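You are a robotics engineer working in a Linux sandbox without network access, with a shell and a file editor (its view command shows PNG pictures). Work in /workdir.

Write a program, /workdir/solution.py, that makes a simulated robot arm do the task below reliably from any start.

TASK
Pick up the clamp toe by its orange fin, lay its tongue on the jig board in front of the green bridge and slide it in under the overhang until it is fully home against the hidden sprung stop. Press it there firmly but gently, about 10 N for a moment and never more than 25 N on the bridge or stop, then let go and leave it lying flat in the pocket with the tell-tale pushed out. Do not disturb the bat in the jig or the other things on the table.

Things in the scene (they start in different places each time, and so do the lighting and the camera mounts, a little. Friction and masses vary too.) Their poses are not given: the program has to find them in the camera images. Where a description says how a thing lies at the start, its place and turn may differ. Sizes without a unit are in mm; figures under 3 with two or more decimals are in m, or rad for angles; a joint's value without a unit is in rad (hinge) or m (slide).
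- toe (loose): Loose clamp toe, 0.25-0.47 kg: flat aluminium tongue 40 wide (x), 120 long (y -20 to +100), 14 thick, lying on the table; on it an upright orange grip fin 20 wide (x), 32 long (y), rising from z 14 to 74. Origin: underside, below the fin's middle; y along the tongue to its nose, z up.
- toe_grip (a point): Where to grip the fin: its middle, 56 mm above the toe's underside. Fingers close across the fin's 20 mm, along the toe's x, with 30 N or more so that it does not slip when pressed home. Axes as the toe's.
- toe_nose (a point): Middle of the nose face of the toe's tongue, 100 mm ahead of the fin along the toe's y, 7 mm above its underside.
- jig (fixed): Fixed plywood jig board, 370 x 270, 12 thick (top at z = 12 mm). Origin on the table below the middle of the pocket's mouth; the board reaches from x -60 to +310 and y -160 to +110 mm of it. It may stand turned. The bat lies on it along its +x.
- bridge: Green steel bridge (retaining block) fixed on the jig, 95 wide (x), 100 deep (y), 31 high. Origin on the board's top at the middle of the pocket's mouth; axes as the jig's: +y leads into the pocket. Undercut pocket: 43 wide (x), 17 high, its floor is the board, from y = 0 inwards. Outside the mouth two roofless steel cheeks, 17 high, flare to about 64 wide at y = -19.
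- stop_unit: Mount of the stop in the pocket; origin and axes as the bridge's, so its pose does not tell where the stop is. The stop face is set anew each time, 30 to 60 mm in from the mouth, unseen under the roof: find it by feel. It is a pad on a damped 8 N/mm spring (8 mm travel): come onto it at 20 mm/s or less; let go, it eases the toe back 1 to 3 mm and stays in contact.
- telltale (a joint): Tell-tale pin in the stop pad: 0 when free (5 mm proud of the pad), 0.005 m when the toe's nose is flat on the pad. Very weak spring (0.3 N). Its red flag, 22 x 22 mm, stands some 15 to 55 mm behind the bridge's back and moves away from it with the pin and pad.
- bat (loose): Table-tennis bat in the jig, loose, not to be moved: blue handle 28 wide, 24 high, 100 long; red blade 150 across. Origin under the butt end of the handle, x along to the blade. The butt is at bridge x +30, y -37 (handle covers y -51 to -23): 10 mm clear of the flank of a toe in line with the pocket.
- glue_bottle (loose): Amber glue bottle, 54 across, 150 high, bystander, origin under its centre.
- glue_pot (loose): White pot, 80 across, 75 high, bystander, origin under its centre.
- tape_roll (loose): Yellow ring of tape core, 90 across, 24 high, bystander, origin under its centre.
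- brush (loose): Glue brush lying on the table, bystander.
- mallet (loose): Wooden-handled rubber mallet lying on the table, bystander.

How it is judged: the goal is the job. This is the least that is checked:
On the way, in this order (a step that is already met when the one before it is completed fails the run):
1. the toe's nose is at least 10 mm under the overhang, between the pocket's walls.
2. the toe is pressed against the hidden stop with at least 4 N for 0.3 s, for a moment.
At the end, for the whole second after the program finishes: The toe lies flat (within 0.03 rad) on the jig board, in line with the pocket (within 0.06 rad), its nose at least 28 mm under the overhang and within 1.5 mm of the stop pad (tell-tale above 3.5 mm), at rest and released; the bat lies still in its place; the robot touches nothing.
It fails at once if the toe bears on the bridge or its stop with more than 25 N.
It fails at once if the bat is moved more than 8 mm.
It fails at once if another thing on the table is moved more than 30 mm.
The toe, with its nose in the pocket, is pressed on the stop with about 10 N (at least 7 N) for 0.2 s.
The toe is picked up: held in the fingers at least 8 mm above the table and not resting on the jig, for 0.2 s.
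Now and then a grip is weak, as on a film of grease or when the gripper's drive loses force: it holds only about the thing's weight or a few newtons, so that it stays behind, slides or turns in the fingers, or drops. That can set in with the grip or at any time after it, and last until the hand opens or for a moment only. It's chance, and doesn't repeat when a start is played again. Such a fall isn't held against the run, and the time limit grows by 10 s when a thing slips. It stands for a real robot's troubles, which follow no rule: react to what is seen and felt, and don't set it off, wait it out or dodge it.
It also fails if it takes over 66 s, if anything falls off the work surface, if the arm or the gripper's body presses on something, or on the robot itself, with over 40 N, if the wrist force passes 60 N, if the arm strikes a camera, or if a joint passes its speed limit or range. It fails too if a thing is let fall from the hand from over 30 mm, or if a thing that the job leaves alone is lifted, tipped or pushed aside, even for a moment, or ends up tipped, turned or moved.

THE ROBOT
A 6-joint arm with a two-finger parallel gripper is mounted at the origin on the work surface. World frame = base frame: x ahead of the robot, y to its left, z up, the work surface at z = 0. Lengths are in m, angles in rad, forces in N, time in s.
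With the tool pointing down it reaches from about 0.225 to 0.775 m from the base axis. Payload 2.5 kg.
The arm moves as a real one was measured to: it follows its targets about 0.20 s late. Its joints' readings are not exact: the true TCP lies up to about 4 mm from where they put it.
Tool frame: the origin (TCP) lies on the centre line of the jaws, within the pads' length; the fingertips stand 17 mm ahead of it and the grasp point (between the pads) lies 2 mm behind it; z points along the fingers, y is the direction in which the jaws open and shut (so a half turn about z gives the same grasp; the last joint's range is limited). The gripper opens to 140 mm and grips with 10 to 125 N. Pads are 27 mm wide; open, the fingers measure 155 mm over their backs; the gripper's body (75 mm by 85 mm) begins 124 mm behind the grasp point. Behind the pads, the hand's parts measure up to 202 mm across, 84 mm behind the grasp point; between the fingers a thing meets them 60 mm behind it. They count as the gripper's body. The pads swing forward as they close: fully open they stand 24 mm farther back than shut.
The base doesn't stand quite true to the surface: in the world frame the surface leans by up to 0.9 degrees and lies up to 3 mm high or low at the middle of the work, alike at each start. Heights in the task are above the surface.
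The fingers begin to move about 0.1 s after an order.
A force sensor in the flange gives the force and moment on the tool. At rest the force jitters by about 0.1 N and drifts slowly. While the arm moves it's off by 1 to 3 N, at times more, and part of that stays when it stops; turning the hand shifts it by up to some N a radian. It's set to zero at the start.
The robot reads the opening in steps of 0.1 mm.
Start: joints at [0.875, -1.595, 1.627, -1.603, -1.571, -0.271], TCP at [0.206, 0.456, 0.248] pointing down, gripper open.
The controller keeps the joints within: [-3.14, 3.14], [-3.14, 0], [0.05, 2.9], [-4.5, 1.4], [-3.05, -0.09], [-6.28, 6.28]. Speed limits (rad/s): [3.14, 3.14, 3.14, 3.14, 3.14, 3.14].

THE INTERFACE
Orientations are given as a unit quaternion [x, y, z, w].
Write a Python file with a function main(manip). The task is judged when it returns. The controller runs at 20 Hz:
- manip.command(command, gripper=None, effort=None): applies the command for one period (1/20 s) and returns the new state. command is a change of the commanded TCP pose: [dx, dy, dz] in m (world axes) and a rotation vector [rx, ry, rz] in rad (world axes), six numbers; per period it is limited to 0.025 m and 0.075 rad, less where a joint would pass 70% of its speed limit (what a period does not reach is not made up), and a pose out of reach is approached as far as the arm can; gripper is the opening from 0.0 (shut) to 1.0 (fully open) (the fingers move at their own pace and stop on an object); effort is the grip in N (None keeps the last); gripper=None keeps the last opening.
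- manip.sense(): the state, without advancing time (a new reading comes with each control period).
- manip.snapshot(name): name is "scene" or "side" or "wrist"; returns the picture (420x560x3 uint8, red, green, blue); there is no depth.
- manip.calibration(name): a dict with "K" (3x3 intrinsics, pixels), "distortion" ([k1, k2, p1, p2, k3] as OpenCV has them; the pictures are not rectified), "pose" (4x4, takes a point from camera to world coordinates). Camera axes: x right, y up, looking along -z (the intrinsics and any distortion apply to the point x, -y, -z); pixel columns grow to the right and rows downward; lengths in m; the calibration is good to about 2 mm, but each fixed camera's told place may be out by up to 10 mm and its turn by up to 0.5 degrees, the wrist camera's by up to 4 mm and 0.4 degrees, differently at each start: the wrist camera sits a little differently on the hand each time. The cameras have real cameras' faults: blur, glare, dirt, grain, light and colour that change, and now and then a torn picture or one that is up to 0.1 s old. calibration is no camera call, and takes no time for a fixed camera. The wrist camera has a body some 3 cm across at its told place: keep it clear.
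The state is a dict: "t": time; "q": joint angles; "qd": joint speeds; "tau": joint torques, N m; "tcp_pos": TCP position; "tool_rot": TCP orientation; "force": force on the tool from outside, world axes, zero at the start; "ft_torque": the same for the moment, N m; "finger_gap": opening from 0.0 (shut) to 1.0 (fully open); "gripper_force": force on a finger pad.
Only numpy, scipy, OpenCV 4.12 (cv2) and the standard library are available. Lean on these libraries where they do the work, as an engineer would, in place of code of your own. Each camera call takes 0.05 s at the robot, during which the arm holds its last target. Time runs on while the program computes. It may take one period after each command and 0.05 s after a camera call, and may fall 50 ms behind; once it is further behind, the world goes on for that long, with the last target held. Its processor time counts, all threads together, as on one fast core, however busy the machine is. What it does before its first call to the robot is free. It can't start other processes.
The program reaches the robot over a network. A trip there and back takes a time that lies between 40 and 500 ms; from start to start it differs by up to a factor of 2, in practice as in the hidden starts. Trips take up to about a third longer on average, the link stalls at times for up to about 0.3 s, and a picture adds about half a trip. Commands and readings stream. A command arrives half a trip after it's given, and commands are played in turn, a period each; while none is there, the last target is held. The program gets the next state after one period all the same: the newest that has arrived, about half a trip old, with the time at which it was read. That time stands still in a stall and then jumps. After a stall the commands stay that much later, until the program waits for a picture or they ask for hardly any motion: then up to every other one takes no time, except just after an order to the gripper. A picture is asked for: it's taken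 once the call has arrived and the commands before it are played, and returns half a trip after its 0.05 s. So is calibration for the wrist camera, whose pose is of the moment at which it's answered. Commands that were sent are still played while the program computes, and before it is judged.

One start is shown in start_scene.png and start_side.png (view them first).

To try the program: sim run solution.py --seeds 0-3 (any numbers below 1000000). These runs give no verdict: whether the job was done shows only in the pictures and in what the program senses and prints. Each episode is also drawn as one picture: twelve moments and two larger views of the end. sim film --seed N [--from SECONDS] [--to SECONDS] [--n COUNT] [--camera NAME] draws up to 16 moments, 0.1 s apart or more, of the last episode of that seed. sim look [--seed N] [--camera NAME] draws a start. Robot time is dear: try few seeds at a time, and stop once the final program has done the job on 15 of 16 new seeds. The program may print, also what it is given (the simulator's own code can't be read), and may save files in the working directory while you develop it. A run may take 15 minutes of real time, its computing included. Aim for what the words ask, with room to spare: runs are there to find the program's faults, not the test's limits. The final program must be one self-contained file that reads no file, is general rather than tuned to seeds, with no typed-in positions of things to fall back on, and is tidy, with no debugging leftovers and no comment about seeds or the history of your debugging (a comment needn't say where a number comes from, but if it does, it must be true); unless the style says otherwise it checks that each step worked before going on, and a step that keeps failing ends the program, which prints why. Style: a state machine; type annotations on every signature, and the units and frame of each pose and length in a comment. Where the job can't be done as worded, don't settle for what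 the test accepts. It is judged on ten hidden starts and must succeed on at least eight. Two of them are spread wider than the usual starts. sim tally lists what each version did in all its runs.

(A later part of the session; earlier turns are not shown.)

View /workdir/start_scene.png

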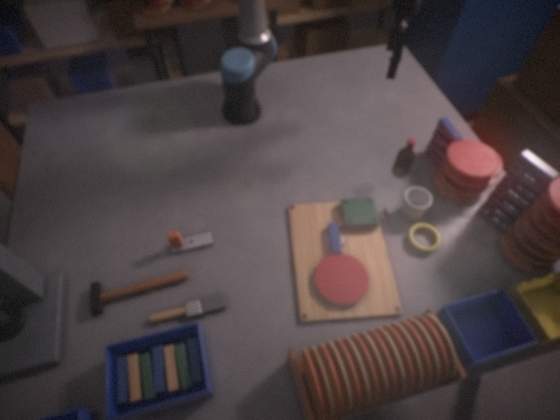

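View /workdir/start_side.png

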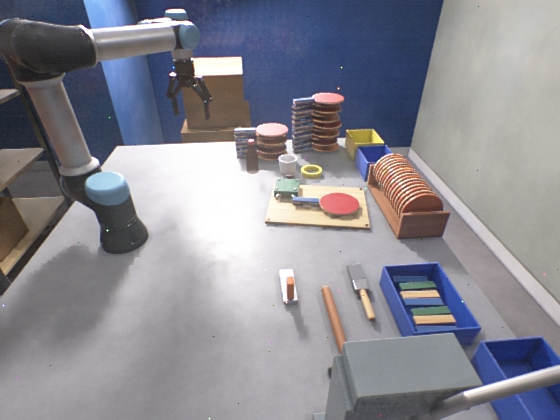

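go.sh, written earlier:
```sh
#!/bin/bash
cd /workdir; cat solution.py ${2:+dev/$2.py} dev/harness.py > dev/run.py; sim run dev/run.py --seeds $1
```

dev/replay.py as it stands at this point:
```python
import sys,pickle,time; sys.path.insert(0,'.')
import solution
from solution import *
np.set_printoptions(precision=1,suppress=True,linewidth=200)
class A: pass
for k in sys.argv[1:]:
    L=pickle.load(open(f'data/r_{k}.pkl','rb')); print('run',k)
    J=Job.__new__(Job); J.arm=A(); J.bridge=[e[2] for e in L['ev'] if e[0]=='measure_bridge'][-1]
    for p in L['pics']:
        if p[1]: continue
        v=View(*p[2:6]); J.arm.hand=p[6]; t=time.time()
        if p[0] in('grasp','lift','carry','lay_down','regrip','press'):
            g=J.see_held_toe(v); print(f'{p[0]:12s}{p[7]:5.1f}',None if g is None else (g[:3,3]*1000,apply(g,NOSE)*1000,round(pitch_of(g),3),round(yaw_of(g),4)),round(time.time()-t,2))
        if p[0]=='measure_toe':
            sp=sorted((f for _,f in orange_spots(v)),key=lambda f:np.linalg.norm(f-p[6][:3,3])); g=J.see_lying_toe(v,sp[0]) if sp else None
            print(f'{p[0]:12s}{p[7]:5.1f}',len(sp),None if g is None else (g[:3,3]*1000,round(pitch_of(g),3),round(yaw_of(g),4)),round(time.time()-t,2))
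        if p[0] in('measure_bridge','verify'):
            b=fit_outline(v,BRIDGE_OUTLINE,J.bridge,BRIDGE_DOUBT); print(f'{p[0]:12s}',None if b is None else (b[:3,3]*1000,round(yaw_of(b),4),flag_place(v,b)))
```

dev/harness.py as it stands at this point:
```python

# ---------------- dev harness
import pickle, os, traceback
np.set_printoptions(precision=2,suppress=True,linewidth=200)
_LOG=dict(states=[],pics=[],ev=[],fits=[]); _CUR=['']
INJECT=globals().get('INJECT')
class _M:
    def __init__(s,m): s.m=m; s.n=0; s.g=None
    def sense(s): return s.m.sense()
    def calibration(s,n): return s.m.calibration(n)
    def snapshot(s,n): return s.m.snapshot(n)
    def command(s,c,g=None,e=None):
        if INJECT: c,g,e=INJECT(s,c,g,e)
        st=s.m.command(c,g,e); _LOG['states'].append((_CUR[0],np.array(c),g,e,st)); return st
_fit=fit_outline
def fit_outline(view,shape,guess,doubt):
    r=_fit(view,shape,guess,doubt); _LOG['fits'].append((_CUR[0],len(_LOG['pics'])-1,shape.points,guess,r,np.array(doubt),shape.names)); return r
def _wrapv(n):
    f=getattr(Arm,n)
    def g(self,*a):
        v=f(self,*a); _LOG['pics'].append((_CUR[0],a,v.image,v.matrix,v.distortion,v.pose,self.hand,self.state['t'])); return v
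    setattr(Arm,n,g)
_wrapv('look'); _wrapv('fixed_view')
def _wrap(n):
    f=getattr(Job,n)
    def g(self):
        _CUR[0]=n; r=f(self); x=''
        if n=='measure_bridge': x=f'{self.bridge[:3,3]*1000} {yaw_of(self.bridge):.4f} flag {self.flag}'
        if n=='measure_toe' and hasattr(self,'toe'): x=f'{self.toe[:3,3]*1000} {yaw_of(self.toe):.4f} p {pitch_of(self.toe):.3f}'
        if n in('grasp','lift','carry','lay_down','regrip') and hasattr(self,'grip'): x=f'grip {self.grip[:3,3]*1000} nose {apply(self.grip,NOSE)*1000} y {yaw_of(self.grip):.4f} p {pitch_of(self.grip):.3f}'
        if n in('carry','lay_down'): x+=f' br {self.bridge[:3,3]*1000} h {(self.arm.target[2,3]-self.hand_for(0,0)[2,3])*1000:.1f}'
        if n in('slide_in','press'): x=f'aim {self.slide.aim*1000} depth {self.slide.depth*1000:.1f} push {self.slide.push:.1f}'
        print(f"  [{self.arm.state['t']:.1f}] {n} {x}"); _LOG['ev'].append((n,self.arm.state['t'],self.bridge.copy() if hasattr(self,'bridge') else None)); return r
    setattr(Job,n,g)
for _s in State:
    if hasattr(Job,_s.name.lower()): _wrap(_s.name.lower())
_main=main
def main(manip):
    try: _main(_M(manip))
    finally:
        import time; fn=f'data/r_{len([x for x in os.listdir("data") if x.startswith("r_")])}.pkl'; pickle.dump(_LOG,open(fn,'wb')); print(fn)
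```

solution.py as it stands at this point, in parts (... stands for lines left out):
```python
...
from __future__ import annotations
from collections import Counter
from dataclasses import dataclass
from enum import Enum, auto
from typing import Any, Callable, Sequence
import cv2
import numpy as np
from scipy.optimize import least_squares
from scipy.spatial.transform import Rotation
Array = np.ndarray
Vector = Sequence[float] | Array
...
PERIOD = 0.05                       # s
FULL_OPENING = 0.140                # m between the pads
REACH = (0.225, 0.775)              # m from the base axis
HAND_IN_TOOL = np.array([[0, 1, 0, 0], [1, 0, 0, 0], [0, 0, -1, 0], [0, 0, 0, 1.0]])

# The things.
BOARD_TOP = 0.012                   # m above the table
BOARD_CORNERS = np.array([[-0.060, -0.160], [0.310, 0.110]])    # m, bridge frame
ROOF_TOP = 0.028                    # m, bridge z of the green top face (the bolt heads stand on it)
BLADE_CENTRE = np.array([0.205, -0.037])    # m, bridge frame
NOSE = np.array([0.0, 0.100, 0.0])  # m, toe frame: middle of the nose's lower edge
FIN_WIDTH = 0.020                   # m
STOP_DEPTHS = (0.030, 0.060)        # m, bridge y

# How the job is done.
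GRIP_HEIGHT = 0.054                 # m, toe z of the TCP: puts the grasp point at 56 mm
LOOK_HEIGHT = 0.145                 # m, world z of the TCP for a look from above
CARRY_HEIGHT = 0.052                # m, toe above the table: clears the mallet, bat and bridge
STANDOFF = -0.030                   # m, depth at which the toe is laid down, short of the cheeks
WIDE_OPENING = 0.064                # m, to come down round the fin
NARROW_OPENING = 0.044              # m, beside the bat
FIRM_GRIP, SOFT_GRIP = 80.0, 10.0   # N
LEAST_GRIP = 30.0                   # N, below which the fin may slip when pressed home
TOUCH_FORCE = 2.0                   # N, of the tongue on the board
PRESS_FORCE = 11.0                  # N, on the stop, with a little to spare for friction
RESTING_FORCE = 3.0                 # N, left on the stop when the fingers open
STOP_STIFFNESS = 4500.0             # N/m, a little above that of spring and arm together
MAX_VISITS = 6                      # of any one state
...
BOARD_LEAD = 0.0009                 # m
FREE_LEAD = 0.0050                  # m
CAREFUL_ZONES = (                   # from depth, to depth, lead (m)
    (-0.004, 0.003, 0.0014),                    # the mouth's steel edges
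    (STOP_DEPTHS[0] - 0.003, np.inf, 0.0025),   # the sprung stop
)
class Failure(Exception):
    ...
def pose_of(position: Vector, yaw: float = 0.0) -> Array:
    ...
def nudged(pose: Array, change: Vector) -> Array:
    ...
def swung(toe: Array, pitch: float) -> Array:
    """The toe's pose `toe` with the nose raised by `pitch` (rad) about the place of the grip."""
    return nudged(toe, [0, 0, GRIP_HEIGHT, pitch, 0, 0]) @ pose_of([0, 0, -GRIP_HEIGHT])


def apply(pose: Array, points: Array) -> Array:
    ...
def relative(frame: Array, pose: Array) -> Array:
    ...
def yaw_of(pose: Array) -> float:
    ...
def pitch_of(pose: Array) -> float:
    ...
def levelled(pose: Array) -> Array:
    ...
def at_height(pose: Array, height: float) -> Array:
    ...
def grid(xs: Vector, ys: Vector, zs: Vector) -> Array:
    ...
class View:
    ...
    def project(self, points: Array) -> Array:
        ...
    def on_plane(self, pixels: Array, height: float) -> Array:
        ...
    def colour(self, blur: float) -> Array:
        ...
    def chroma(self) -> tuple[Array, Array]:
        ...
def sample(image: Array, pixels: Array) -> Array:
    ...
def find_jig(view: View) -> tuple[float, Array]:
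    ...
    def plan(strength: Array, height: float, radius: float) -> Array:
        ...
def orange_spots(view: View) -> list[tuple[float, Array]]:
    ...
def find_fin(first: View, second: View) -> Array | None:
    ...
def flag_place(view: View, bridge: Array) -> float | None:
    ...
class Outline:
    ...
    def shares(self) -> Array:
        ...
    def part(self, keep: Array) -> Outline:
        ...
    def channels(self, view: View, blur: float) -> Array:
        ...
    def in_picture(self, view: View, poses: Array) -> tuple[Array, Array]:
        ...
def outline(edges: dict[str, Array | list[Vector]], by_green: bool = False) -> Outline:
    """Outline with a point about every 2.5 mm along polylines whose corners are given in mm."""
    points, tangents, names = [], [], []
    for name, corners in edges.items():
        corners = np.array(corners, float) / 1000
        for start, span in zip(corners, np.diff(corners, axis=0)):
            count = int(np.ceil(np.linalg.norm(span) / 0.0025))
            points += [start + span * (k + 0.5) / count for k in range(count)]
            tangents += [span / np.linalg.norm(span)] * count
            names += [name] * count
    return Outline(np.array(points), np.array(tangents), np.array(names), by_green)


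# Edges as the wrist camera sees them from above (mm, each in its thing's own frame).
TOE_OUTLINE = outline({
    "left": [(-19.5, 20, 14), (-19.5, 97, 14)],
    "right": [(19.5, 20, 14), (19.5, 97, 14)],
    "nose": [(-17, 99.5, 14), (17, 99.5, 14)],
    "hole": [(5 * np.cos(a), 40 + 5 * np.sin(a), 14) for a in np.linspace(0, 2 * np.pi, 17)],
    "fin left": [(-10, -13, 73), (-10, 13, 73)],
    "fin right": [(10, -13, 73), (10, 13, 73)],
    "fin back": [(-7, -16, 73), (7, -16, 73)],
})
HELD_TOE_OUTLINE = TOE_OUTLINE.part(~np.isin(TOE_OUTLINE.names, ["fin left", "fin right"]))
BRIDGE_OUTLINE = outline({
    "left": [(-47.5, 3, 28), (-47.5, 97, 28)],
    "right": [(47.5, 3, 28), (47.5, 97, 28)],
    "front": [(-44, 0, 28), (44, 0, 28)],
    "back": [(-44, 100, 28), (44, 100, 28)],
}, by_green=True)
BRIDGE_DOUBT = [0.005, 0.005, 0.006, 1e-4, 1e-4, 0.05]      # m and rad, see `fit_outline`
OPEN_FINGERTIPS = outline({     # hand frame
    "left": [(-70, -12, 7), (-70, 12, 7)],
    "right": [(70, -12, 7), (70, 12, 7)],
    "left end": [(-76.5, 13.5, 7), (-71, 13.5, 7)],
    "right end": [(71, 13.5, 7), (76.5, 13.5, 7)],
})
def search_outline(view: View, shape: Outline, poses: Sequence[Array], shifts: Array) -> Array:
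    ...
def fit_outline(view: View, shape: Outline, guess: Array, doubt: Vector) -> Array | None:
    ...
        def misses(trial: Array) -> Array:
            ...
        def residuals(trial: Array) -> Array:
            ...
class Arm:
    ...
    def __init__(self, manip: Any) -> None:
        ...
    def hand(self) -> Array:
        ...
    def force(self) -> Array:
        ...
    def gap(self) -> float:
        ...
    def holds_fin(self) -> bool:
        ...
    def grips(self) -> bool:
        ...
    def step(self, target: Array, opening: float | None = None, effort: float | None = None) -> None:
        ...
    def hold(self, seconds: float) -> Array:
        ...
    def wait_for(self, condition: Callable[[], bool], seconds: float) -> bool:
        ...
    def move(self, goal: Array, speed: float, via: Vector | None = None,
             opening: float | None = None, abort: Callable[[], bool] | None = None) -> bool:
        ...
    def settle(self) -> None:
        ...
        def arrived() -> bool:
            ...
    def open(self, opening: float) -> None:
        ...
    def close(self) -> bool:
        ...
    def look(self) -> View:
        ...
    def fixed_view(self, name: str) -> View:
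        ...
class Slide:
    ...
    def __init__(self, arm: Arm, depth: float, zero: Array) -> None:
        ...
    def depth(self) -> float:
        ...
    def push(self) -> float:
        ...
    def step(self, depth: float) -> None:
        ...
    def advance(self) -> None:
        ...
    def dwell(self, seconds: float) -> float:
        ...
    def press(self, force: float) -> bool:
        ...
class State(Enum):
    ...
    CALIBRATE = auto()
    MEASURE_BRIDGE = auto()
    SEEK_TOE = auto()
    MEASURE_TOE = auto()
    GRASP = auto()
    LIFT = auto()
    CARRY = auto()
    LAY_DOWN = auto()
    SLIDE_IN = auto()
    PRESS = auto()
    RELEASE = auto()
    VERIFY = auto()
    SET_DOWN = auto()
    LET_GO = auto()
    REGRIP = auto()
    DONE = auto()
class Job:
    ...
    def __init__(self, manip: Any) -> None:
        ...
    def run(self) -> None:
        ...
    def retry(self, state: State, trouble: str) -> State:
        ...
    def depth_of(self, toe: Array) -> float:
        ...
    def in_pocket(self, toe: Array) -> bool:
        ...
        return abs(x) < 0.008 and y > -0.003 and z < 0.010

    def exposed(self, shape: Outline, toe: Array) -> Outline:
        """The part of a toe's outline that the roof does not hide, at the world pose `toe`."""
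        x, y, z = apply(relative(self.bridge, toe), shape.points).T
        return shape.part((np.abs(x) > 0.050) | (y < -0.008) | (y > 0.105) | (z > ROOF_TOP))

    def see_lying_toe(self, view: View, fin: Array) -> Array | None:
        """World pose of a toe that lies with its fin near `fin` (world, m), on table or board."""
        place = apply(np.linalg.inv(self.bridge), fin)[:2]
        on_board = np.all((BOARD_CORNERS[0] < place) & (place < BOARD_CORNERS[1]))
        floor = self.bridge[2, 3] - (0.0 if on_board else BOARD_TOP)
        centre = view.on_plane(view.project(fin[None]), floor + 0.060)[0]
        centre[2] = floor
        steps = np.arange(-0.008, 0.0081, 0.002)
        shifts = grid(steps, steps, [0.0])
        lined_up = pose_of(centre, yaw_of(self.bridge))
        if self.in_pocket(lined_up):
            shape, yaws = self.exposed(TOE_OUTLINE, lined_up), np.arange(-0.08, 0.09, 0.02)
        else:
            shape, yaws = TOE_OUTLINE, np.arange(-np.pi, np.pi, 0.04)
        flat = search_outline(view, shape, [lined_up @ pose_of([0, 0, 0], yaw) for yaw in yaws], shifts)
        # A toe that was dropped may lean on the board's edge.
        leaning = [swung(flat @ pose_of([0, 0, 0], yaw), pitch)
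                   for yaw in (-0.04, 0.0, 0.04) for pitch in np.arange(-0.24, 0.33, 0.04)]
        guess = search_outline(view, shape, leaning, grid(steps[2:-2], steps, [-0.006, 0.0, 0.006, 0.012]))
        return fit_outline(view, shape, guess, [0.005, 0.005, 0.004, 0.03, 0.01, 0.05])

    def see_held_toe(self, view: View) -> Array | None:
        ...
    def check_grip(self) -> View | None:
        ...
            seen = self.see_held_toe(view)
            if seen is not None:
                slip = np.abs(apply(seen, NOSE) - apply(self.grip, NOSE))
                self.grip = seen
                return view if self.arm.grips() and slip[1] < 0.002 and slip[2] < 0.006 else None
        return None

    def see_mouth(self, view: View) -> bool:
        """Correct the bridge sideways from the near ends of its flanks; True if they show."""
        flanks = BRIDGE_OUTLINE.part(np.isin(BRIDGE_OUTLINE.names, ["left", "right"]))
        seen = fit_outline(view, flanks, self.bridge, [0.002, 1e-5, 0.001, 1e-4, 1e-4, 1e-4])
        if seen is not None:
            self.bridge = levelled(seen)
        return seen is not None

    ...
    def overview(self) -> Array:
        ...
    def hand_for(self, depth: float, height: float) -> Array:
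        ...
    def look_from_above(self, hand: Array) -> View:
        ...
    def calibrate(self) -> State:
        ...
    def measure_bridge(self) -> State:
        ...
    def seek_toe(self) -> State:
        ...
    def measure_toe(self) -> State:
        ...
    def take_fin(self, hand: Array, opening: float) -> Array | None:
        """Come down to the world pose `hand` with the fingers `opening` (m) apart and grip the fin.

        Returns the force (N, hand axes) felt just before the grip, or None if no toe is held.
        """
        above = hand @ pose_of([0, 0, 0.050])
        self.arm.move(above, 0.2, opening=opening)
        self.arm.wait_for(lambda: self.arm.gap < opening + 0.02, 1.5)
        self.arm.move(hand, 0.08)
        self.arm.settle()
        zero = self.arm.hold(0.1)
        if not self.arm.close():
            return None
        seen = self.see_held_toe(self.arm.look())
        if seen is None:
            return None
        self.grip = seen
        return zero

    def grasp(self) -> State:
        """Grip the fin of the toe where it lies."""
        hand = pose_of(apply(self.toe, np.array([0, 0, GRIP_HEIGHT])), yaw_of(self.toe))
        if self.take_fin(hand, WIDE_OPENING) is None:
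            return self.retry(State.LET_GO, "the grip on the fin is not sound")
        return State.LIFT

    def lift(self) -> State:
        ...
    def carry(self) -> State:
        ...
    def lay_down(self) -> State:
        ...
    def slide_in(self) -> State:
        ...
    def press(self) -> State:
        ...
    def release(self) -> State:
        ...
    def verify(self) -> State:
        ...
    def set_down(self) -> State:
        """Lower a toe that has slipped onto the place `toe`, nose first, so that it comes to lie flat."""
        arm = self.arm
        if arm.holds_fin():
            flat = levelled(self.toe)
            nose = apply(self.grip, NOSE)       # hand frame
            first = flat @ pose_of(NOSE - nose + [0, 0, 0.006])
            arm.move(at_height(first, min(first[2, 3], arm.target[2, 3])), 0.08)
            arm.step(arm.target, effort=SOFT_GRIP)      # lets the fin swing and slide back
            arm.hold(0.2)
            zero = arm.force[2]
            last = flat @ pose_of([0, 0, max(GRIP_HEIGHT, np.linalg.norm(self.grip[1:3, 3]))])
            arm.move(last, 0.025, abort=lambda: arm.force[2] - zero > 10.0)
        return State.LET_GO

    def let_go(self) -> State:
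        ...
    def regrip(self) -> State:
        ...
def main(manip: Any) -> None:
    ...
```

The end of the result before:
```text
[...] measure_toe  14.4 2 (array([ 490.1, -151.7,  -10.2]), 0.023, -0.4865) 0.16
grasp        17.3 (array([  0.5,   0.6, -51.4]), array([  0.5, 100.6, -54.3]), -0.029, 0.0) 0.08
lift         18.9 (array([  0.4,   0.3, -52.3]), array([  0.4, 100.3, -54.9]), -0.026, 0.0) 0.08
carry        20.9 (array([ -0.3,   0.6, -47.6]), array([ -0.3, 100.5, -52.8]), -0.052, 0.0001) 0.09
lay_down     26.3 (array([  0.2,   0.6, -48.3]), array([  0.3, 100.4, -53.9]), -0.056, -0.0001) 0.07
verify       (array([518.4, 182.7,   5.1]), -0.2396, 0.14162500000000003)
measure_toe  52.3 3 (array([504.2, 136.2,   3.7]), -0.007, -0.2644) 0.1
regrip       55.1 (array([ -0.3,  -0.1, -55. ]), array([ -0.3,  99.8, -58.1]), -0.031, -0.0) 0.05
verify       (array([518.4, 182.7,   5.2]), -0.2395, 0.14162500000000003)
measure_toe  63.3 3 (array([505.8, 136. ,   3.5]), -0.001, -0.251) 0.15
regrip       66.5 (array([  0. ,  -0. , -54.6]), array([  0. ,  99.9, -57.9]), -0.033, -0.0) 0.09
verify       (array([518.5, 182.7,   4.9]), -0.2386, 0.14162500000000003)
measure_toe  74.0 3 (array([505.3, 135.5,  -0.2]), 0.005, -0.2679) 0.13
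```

```bash
cd /workdir; cat > dev/zoom.py <<'E'
import sys,pickle,time; sys.path.insert(0,'.')
from solution import *
out=[]
for k,sel in ((0,(8.0,10.9,15.6,20.6)),(1,(14.4,17.3,20.9,26.3))):
    L=pickle.load(open(f'data/r_{k}.pkl','rb')); row=[]
    for st,i,pts,g,r,d,names in L['fits']:
        p=L['pics'][i]
        if round(p[7],1) in sel and 'hole' in names:
            v=View(*p[2:6]); P=r if st=='measure_toe' else p[6]@pose_of([0.0005,0,-0.055])
            px=v.project(apply(P,TOE_OUTLINE.points)); c=v.project(apply(P,np.array([0,.04,.014]))); x0,y0=int(c[0]-40),int(c[1]-20)
            im=cv2.resize(np.ascontiguousarray(v.image[y0:y0+150,x0:x0+80,::-1]),None,fx=5,fy=5,interpolation=cv2.INTER_CUBIC)
            for q in px: cv2.circle(im,tuple(np.round(((q-[x0,y0]+.5)*5-.5)*16).astype(int)),20,(255,0,255),-1,cv2.LINE_AA,4)
            row.append(im)
    out.append(np.hstack(row))
cv2.imwrite('m1.png',np.vstack(out))
E
python3 dev/zoom.py
```

View /workdir/m1.png

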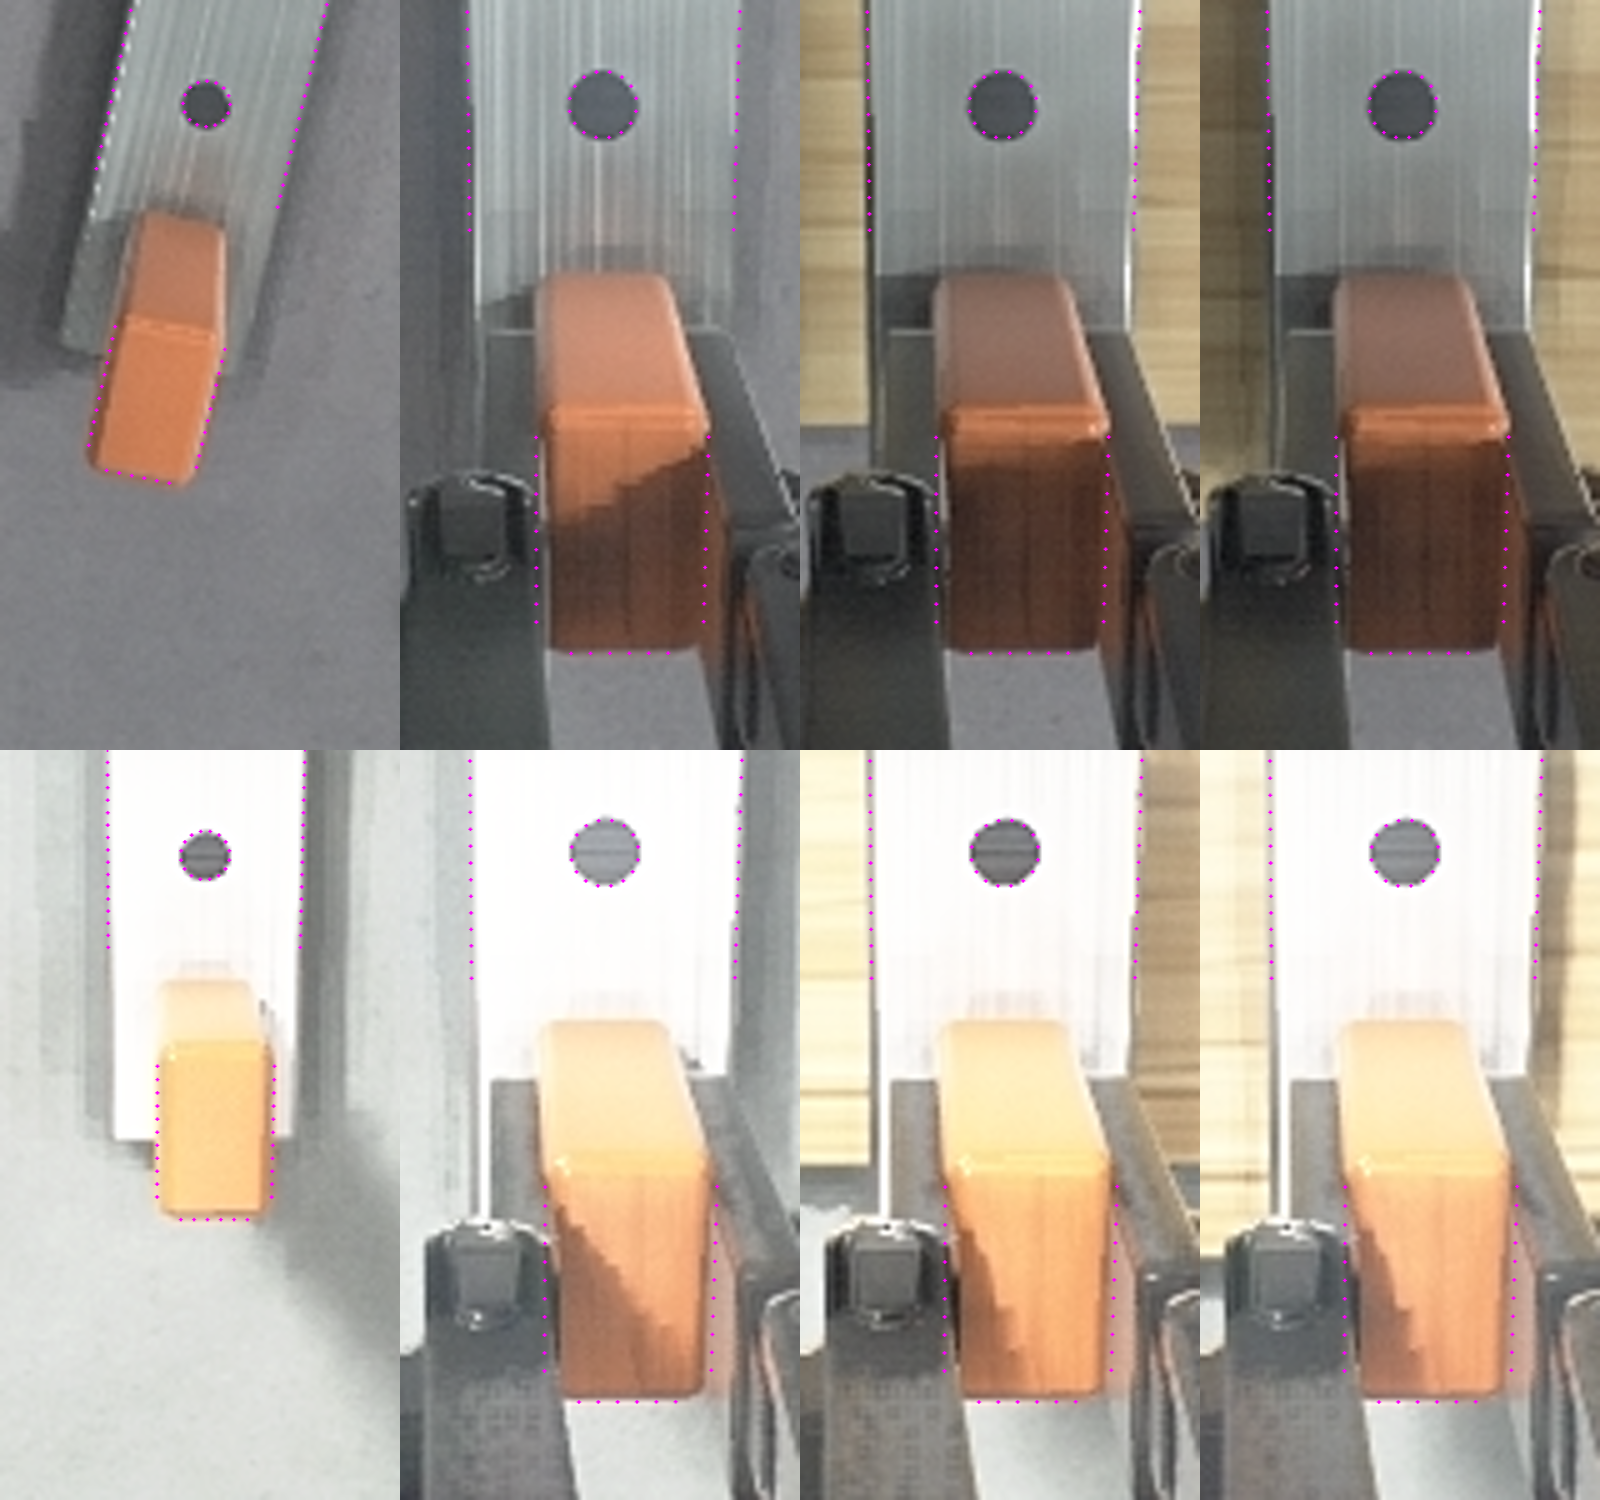

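```bash
cd /workdir; cat > dev/ed.py <<'E'
s=open('solution.py').read()
def rep(a,b,n=1):
    global s
    assert s.count(a)==n,(a,s.count(a)); s=s.replace(a,b)
def between(a,b,new):
    global s
    i=s.index(a); j=s.index(b,i); s=s[:i]+new+s[j:]
def save(): open('solution.py','w').write(s)
E
python3 - <<'E'
exec(open('dev/ed.py').read())
between("    def see_lying_toe","    def see_mouth",'''    def over_board(self, point: Array, margin: float = 0.0) -> bool:
        """Whether a world point (m) is over the jig board, or within `margin` (m) of it."""
        place = apply(np.linalg.inv(self.bridge), point)[:2]
        return bool(np.all((BOARD_CORNERS[0] - margin < place) & (place < BOARD_CORNERS[1] + margin)))

    def see_lying_toe(self, view: View, fin: Array) -> Array | None:
        """World pose of a toe that lies with its fin near `fin` (world, m), on table or board."""
        board, table = self.bridge[2, 3], self.bridge[2, 3] - BOARD_TOP     # m, world z
        floor = board if self.over_board(fin) else table
        centre = view.on_plane(view.project(fin[None]), floor + 0.060)[0]
        lined_up = pose_of([*centre[:2], floor], yaw_of(self.bridge))
        if self.in_pocket(lined_up):
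            shape, yaws = self.exposed(TOE_OUTLINE, lined_up), np.arange(-0.08, 0.09, 0.02)
        else:
            shape, yaws = TOE_OUTLINE, np.arange(-np.pi, np.pi, 0.04)
        steps = np.arange(-0.012, 0.0121, 0.002)
        guess = search_outline(view, shape, [lined_up @ pose_of([0, 0, 0], yaw) for yaw in yaws],
                               grid(steps[1:-1], steps[1:-1], [0.0]))
        if self.over_board(apply(guess, NOSE), 0.015) and not self.over_board(apply(guess, HEEL), -0.015):
            # Dropped at the board's edge, it lies on the table, on the board, or leans from its heel.
            rests = [(table, 0.0), (board, 0.0)] + [(table, pitch) for pitch in np.arange(0.10, 0.25, 0.03)]
            poses = [pitched(at_height(guess, height) @ pose_of([0, 0, 0], yaw), pitch, HEEL)
                     for height, pitch in rests for yaw in (-0.04, 0.0, 0.04)]
            guess = search_outline(view, shape, poses, grid(steps, steps, [0.0]))
        return fit_outline(view, shape, guess, [0.005, 0.005, 0.003, 0.002, 0.002, 0.05])

    def see_held_toe(self, view: View, grip: Array) -> Array | None:
        """Toe's pose in the hand frame, if it is near `grip`; from above its pitch hardly shows."""
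        hand = self.arm.hand
        shape = self.exposed(HELD_TOE_OUTLINE, hand @ grip)
        toe = fit_outline(view, shape, hand @ grip, [0.002, 0.003, 0.003, 0.001, 0.001, 0.001])
        return None if toe is None else relative(hand, toe)

    def see_slipped_toe(self, view: View) -> Array | None:
        """Toe's rough pose in the hand frame, wherever between the pads it has slid or swung."""
        hand = self.arm.hand
        poses = [pitched(hand @ pose_of(-GRIP), pitch, GRIP) for pitch in np.arange(-0.9, 0.35, 0.03)]
        shifts = grid([0.0], np.arange(-0.015, 0.0121, 0.001), np.arange(-0.030, 0.007, 0.003))
        guess = search_outline(view, HELD_TOE_OUTLINE, poses, shifts @ hand[:3, :3].T)
        return self.see_held_toe(view, relative(hand, guess))

    def check_grip(self) -> View | None:
        """A wrist picture if the toe is still held firmly where it was, else None."""
        for _ in range(2):      # one bad picture is no proof of a slip
            view = self.arm.look()
            if not self.arm.grips():
                return None
            seen = self.see_held_toe(view, self.grip)
            if seen is not None and np.all(np.abs(relative(self.grip, seen)[:3, 3]) < SLIP):
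                self.grip[0, 3] = (self.grip[0, 3] + seen[0, 3]) / 2
                return view
        return None

''')
between("def swung","def apply",'''def pitched(toe: Array, pitch: float, pivot: Array) -> Array:
    """The toe's pose `toe` with the nose raised by `pitch` (rad) about `pivot` (m, toe frame)."""
    return nudged(toe, [*pivot, pitch, 0, 0]) @ pose_of(-pivot)


''')
rep("FIN_WIDTH =","HEEL = np.array([0.0, -0.020, 0.0])     # m, toe frame: middle of the rear lower edge\nFIN_WIDTH =")
rep("GRIP_HEIGHT = 0.054                 # m, toe z of the TCP: puts the grasp point at 56 mm\n","GRIP = np.array([0.0, 0.0, 0.054])  # m, toe frame: the TCP, with the grasp point 56 mm up the fin\nSLIP = np.array([0.002, 0.0015, 0.004])     # m, toe frame: a shift in the fingers that counts as a slip\n")
rep("np.array([0, 0, GRIP_HEIGHT])","GRIP")
s=s.replace("GRIP_HEIGHT","GRIP[2]")
rep('(-7, -16, 73), (7, -16, 73)','(-7, -15.5, 73), (7, -15.5, 73)')
rep('''        seen = self.see_held_toe(self.arm.look())
        if seen is None:
            return None
        self.grip = seen
        return zero''','''        lay = relative(hand, self.toe)
        expected = nudged(pose_of([0, *lay[1:3, 3]]), [0, 0, 0, pitch_of(lay), 0, 0])     # centred by the pads
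        for _ in range(2):
            seen = self.see_held_toe(self.arm.look(), expected)
            if seen is not None:
                self.grip = seen
                return zero
        return None''')
rep('''        if arm.holds_fin():
            flat = levelled(self.toe)
            nose = apply(self.grip, NOSE)       # hand frame
''','''        if arm.holds_fin():
            seen = self.see_slipped_toe(arm.look())
            self.grip = self.grip if seen is None else seen
            flat = levelled(self.toe)
            nose = apply(self.grip, NOSE)       # hand frame
''')
save()
E
python3 - <<'E'
s=open('/workdir/dev/replay.py').read()
s=s.replace("g=J.see_held_toe(v);","g=J.see_held_toe(v,pose_of(-GRIP));")
open('/workdir/dev/replay.py','w').write(s)
E
python3 dev/replay.py 0 1; dev/go.sh 2-5
```

```text
run 0
measure_bridge (array([548.2,  84. ,   4.8]), 0.2254, 0.12725)
measure_toe   8.0 1 (array([ 495.2, -461.9,   -7.9]), -0.0, -0.0026) 0.18
grasp        10.9 (array([  0.6,  -0.1, -54.5]), array([  0.6,  99.9, -54.5]), 0.0, -0.0001) 0.02
lift         12.5 (array([  0.7,  -0.2, -54.7]), array([  0.7,  99.8, -54.7]), 0.0, -0.0) 0.02
carry        15.6 (array([  0.6,  -0.6, -55.4]), array([  0.6,  99.4, -55.4]), -0.0, -0.0001) 0.02
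lay_down     20.6 (array([  0.7,  -0.6, -55.4]), array([  0.7,  99.4, -55.4]), -0.0, 0.0) 0.02
verify       (array([548. ,  84. ,   4.8]), 0.2249, 0.13212500000000002)
measure_toe  41.8 2 (array([559.3,  27.4,   2.7]), -0.0, 0.2133) 0.09
regrip       44.5 (array([  0.5,   0.7, -56.7]), array([  0.5, 100.7, -56.7]), -0.0, 0.0) 0.03
verify       (array([548. ,  84. ,   4.9]), 0.2247, 0.13212500000000002)
measure_toe  52.8 2 (array([560.6,  27.7,   2.9]), -0.0, 0.2178) 0.07
regrip       55.5 (array([  0.8,   0.6, -57. ]), array([  0.8, 100.6, -57. ]), -0.0, -0.0) 0.02
verify       (array([548.1,  84. ,   4.9]), 0.2252, 0.13212500000000002)
measure_toe  64.8 2 (array([561. ,  27.7,   3.5]), -0.0, 0.2123) 0.07
run 1
measure_bridge (array([518.5, 182.6,   5. ]), -0.2388, 0.13662500000000005)
measure_toe   7.2 1 (array([ 489.5, -151.8,   -8.6]), 0.0, -0.4948) 0.15
grasp        10.7 (array([  0.3,   1.1, -51.1]), array([  0.3, 101.1, -51.1]), 0.0, 0.0) 0.03
lift         12.4 None 0.04
measure_toe  14.4 2 (array([ 489.6, -151.8,   -6.6]), 0.0, -0.4906) 0.16
grasp        17.3 (array([  0.5,   0.9, -53.4]), array([  0.5, 100.9, -53.4]), -0.0, 0.0001) 0.03
lift         18.9 (array([  0.4,   0.6, -54. ]), array([  0.4, 100.6, -54. ]), 0.0, 0.0) 0.02
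carry        20.9 (array([  0.2,   1.1, -52. ]), array([  0.2, 101.1, -52. ]), 0.0, -0.0) 0.02
lay_down     26.3 (array([  0.3,   1.1, -52.1]), array([  0.3, 101.1, -52.1]), 0.0, -0.0001) 0.02
verify       (array([518.4, 182.7,   5.1]), -0.2396, 0.14162500000000003)
measure_toe  52.3 3 (array([504.2, 136.3,   4.3]), -0.0, -0.2635) 0.08
regrip       55.1 (array([ -0.2,   0.2, -57.2]), array([ -0.2, 100.2, -57.2]), -0.0, -0.0) 0.02
verify       (array([518.4, 182.7,   5.2]), -0.2395, 0.14162500000000003)
measure_toe  63.3 3 (array([505.8, 136.1,   4.5]), 0.0, -0.249) 0.06
regrip       66.5 (array([  0. ,   0.4, -56.6]), array([  0. , 100.4, -56.7]), -0.0, -0.0) 0.02
verify       (array([518.5, 182.7,   4.9]), -0.2386, 0.14162500000000003)
measure_toe  74.0 3 (array([505.3, 136. ,   3.5]), -0.0, -0.2649) 0.09
seed 2: ran (31.46 s, 0.26 s of it while the program computed)
  peaks (forces smoothed over 0.04 s; joint_speed as a share of its limit): {'wrist_N': 10.86, 'joint_speed': 0.38}
  printed:
      [0.3] calibrate 
      [3.9] measure_bridge [472.68 173.86   3.87] -0.2024 flag 0.116625
      [7.3] measure_toe [ 456.55 -369.34   -6.91] -0.3104 p -0.000
      [10.0] grasp grip [  0.56   0.14 -54.32] nose [  0.56 100.14 -54.32] y 0.0001 p -0.000
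      [11.5] lift grip [  0.52   0.14 -54.32] nose [  0.51 100.14 -54.32] y 0.0001 p -0.000
      [14.5] carry grip [  0.21   0.14 -54.32] nose [  0.21 100.14 -54.32] y 0.0001 p -0.000 br [471.39 174.13   3.66] h 39.9
      [17.8] lay_down grip [  0.41   0.14 -54.32] nose [  0.4  100.14 -54.32] y 0.0001 p -0.000 br [471.12 174.18   3.78] h -1.3
      [25.2] slide_in aim [ 0.   34.42 -0.12] depth 32.7 push 3.8
    pressed on the stop with 10.3 N, 34 mm in
      [27.3] press aim [ 0.   35.14  0.03] depth 33.9 push 10.3
      [28.2] release 
    the toe is home against the tell-tale: its flag has moved out by 5.0 mm
      [30.1] verify 
    data/r_3.pkl
seed 3: ran (31.32 s, 0.34 s of it while the program computed)
  peaks (forces smoothed over 0.04 s; joint_speed as a share of its limit): {'wrist_N': 11.01, 'joint_speed': 0.5}
  printed:
      [0.2] calibrate 
      [3.8] measure_bridge [419.44 143.18   4.26] 0.0414 flag 0.11962500000000002
      [7.0] measure_toe [ 469.36 -300.05   -9.54] 0.1980 p -0.000
      [9.6] grasp grip [  0.5    0.26 -53.3 ] nose [  0.49 100.26 -53.32] y 0.0001 p -0.000
      [11.2] lift grip [  0.48   0.26 -53.3 ] nose [  0.47 100.26 -53.32] y 0.0001 p -0.000
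      [13.7] carry grip [  0.7    0.26 -53.3 ] nose [  0.69 100.26 -53.32] y 0.0001 p -0.000 br [418.57 143.14   4.62] h 40.3
    the mouth is not clear in the close picture; going by the one from above
      [17.7] lay_down grip [  0.84   0.26 -53.3 ] nose [  0.84 100.26 -53.32] y 0.0001 p -0.000 br [418.57 143.14   4.62] h -3.5
      [25.1] slide_in aim [ 0.   38.18 -0.33] depth 35.9 push 3.2
    pressed on the stop with 10.3 N, 37 mm in
      [27.2] press aim [ 0.   38.6  -0.14] depth 37.3 push 10.4
      [28.1] release 
    the toe is home against the tell-tale: its flag has moved out by 4.9 mm
      [30.0] verify 
    data/r_4.pkl
seed 4: ran (33.15 s, 0.23 s of it while the program computed)
  peaks (forces smoothed over 0.04 s; joint_speed as a share of its limit): {'wrist_N': 11.52, 'joint_speed': 0.36}
  printed:
      [0.2] calibrate 
      [3.9] measure_bridge [506.62 189.59   6.16] -0.2048 flag 0.11962500000000002
      [7.6] measure_toe [ 432.5  -421.53   -8.14] -0.1176 p -0.000
      [10.3] grasp grip [  0.48   0.37 -50.96] nose [  0.48 100.37 -50.97] y -0.0000 p -0.000
      [11.9] lift grip [  0.54   0.37 -50.96] nose [  0.54 100.37 -50.97] y -0.0000 p -0.000
      [15.4] carry grip [  0.74   0.37 -50.96] nose [  0.74 100.37 -50.97] y -0.0000 p -0.000 br [505.49 189.82   5.96] h 43.2
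    the mouth is not clear in the close picture; going by the one from above
      [18.7] lay_down grip [  0.79   0.37 -50.96] nose [  0.8  100.37 -50.97] y -0.0000 p -0.000 br [505.49 189.82   5.96] h -1.1
      [26.8] slide_in aim [ 0.   38.48 -0.2 ] depth 36.1 push 3.1
    pressed on the stop with 10.4 N, 38 mm in
      [28.9] press aim [-0.02 38.87  0.05] depth 37.6 push 10.2
      [29.8] release 
    the toe is home against the tell-tale: its flag has moved out by 4.8 mm
      [31.8] verify 
    data/r_5.pkl
seed 5: ran (30.54 s, 0.28 s of it while the program computed)
  peaks (forces smoothed over 0.04 s; joint_speed as a share of its limit): {'wrist_N': 10.55, 'joint_speed': 0.43}
  printed:
      [0.4] calibrate 
      [4.4] measure_bridge [507.59  42.38   6.05] -0.1076 flag 0.11625
      [7.4] measure_toe [ 374.06 -303.85   -5.36] -0.2060 p -0.000
      [10.2] grasp grip [  0.32   0.13 -55.95] nose [  0.31 100.13 -55.95] y 0.0001 p -0.000
      [11.8] lift grip [  0.32   0.13 -55.95] nose [  0.31 100.13 -55.95] y 0.0001 p -0.000
      [13.9] carry grip [  0.44   0.13 -55.95] nose [  0.43 100.13 -55.95] y 0.0001 p -0.000 br [506.87  42.45   6.13] h 38.0
    the mouth is not clear in the close picture; going by the one from above
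      [17.2] lay_down grip [  0.41   0.13 -55.95] nose [  0.4  100.13 -55.95] y 0.0001 p -0.000 br [506.87  42.45   6.13] h -1.1
      [24.1] slide_in aim [ 0.   34.6  -0.15] depth 32.4 push 4.1
    pressed on the stop with 10.2 N, 34 mm in
      [26.3] press aim [ 0.   35.09 -0.06] depth 33.7 push 10.2
      [27.1] release 
    the toe is home against the tell-tale: its flag has moved out by 4.8 mm
      [29.2] verify 
    data/r_2.pkl
seed 2 drawn, picture: /workdir/pics/film_11_2.png
seed 3 drawn, picture: /workdir/pics/film_11_3.png
seed 4 drawn, picture: /workdir/pics/film_11_4.png
seed 5 drawn, picture: /workdir/pics/film_11_5.png
4 run
```

```bash
cd /workdir; python3 - <<'E'
exec(open('dev/ed.py').read())
rep("STANDOFF = -0.030 ","STANDOFF = -0.022 ")
save()
s=open('dev/harness.py').read()
s=s.replace("st=s.m.command(c,g,e); _LOG","st=s.m.command(c,g,e); s.st=st; st=_fake(st); _LOG").replace("def sense(s): return s.m.sense()","def sense(s): return _fake(s.m.sense())")
s=s.replace("class _M:","_FAKE=[False]; _JOB=[None]\ndef _fake(st): return dict(st,gripper_force=78.0) if _FAKE[0] and st['finger_gap']*140>15 else st\nclass _M:").replace("_CUR[0]=n;","_CUR[0]=n; _JOB[0]=self;")
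open('dev/harness.py','w').write(s)
T='''
_I=dict(on=False,done=False,n=0)
def INJECT(m,c,g,e):
    J=_JOB[0]
    if not _I['on'] and not _I['done'] and J is not None and (%s):
        _I['on']=True; _FAKE[0]=%s; print('INJECT',J.arm.state['t'])
    if _I['on']:
        _I['n']+=1
        if g is not None and g>0.1: _I['on']=False; _I['done']=True; _FAKE[0]=False
        elif _I['n']>%d: _I['on']=False; _I['done']=True; _FAKE[0]=False; g=0.0
        else: g=%f/140
    return c,g,e
'''
y="relative(J.bridge,J.arm.target)[1,3]"
open('dev/i_drop.py','w').write(T%(f"_CUR[0]=='carry' and {y}>-0.235",False,8,24))
open('dev/i_swing.py','w').write(T%(f"_CUR[0]=='carry'",True,14,19.88))
open('dev/i_slide.py','w').write(T%(f"_CUR[0]=='slide_in' and J.slide.depth>0.015",True,9999,19.9))
E
dev/go.sh 7 i_drop; dev/go.sh 8 i_swing; dev/go.sh 9 i_slide
```

```text
seed 7: stopped at 30.57 s: the force at the wrist passed 60 N (30.57 s, 0.33 s of it while the program computed)
  peaks (forces smoothed over 0.04 s; joint_speed as a share of its limit): {'wrist_N': 63.59, 'joint_speed': 0.39}
  printed:
      [0.2] calibrate 
      [2.8] measure_bridge [417.18 215.69   5.05] -0.1365 flag 0.13875
      [6.6] measure_toe [ 441.62 -430.24  -10.2 ] -0.6435 p -0.000
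      [11.9] grasp grip [  0.72  -2.03 -50.62] nose [  0.72  97.97 -50.62] y 0.0000 p -0.000
      [14.4] lift grip [  0.78  -2.03 -50.62] nose [  0.78  97.97 -50.62] y 0.0000 p -0.000
    INJECT 16.225
    16.9 s: the toe fell on the way
      [16.9] carry grip [  0.78  -2.03 -50.62] nose [  0.78  97.97 -50.62] y 0.0000 p -0.000 br [417.18 215.69   5.05] h 43.4
      [17.3] let_go 
      [19.8] measure_toe [395.52  -7.06   3.04] -0.2312 p 0.000
      [25.0] grasp grip [ -0.25  -1.5  -51.37] nose [ -0.25  98.5  -51.34] y 0.0000 p 0.000
      [27.4] lift grip [  0.21  -1.5  -51.37] nose [  0.21  98.5  -51.34] y 0.0000 p 0.000
      [29.7] carry grip [  0.21  -1.5  -51.37] nose [  0.21  98.5  -51.34] y 0.0000 p 0.000 br [415.96 215.86   4.38] h 43.3
    data/r_6.pkl
seed 7 drawn, picture: /workdir/pics/film_12_7.png
1 run
seed 8: ran (35.53 s, 1.54 s of it while the program computed)
  peaks (forces smoothed over 0.04 s; joint_speed as a share of its limit): {'wrist_N': 54.64, 'joint_speed': 0.49}
  printed:
      [0.3] calibrate 
      [4.2] measure_bridge [476.85 137.01   3.67] 0.1454 flag 0.12575000000000003
      [7.6] measure_toe [ 345.4  -352.67  -11.34] -0.6738 p 0.000
      [11.0] grasp grip [  0.24   0.66 -50.76] nose [  0.23 100.66 -50.75] y 0.0000 p 0.000
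      [12.8] lift grip [  0.29   0.66 -50.76] nose [  0.29 100.66 -50.75] y 0.0000 p 0.000
    INJECT 12.7583
    18.6 s: the toe slipped on the way
      [18.6] carry grip [  0.29   0.66 -50.76] nose [  0.29 100.66 -50.75] y 0.0000 p 0.000 br [476.85 137.01   3.67] h 43.3
      [21.3] set_down 
      [21.8] let_go 
    24.4 s: the wrist camera does not show the toe
      [24.4] measure_toe [494.52  16.3    3.67] 0.1454 p 0.000
      [24.4] seek_toe 
    27.6 s: the wrist camera does not show the toe
      [27.6] measure_toe [494.52  16.3    3.67] 0.1454 p 0.000
      [27.6] seek_toe 
    29.8 s: the wrist camera does not show the toe
      [29.8] measure_toe [494.52  16.3    3.67] 0.1454 p 0.000
      [29.8] seek_toe 
    31.7 s: the wrist camera does not show the toe
      [31.7] measure_toe [494.52  16.3    3.67] 0.1454 p 0.000
      [31.7] seek_toe 
    33.7 s: the wrist camera does not show the toe
      [33.7] measure_toe [494.52  16.3    3.67] 0.1454 p 0.000
      [33.7] seek_toe 
    giving up: MEASURE_TOE was tried 6 times; last trouble: the wrist camera does not show the toe
    data/r_7.pkl
seed 8 drawn, picture: /workdir/pics/film_13_8.png
1 run
seed 9: stopped at 66.00 s: out of time (66.0 s, 0.43 s of it while the program computed)
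  peaks (forces smoothed over 0.04 s; joint_speed as a share of its limit): {'wrist_N': 6.23, 'joint_speed': 0.48}
  printed:
      [0.3] calibrate 
      [4.0] measure_bridge [468.99 180.97   3.92] 0.1418 flag 0.14237500000000003
      [7.3] measure_toe [ 409.94 -296.8    -8.89] -0.4352 p 0.000
      [12.7] grasp grip [  1.22  -2.74 -56.  ] nose [  1.23  97.26 -55.99] y -0.0001 p 0.000
      [15.2] lift grip [  1.1   -2.74 -56.  ] nose [  1.11  97.26 -55.99] y -0.0001 p 0.000
    20.8 s: the toe slipped on the way
      [20.8] carry grip [  1.1   -2.74 -56.  ] nose [  1.11  97.26 -55.99] y -0.0001 p 0.000 br [468.99 180.97   3.92] h 38.0
      [23.6] set_down 
      [24.0] let_go 
      [26.5] measure_toe [484.    61.26   1.39] 0.1212 p -0.000
      [31.7] grasp grip [  0.54  -3.66 -51.69] nose [  0.53  96.34 -51.73] y 0.0001 p -0.000
      [34.1] lift grip [  0.57  -3.66 -51.69] nose [  0.57  96.34 -51.73] y 0.0001 p -0.000
      [36.0] carry grip [  0.59  -3.66 -51.69] nose [  0.58  96.34 -51.73] y 0.0001 p -0.000 br [468.06 180.84   3.8 ] h 42.4
      [41.2] lay_down grip [  0.56  -3.66 -51.69] nose [  0.55  96.34 -51.73] y 0.0001 p -0.000 br [467.97 180.82   4.09] h 0.1
    INJECT 44.0583
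      [47.2] slide_in aim [ 0.   60.7  -0.36] depth 58.8 push 5.0
    54.6 s: the fin slid in the fingers when pressed
      [54.6] press aim [ 0.   67.35 -0.11] depth 70.3 push 4.6
      [54.9] let_go 
      [57.5] measure_toe [474.28 138.86   2.74] 0.1752 p -0.000
    64.4 s: the grip on the fin is not sound
      [64.4] regrip grip [  0.56  -3.66 -51.69] nose [  0.55  96.34 -51.73] y 0.0001 p -0.000
      [64.8] let_go 
    data/r_8.pkl
seed 9 drawn, picture: /workdir/pics/film_14_9.png
1 run
```

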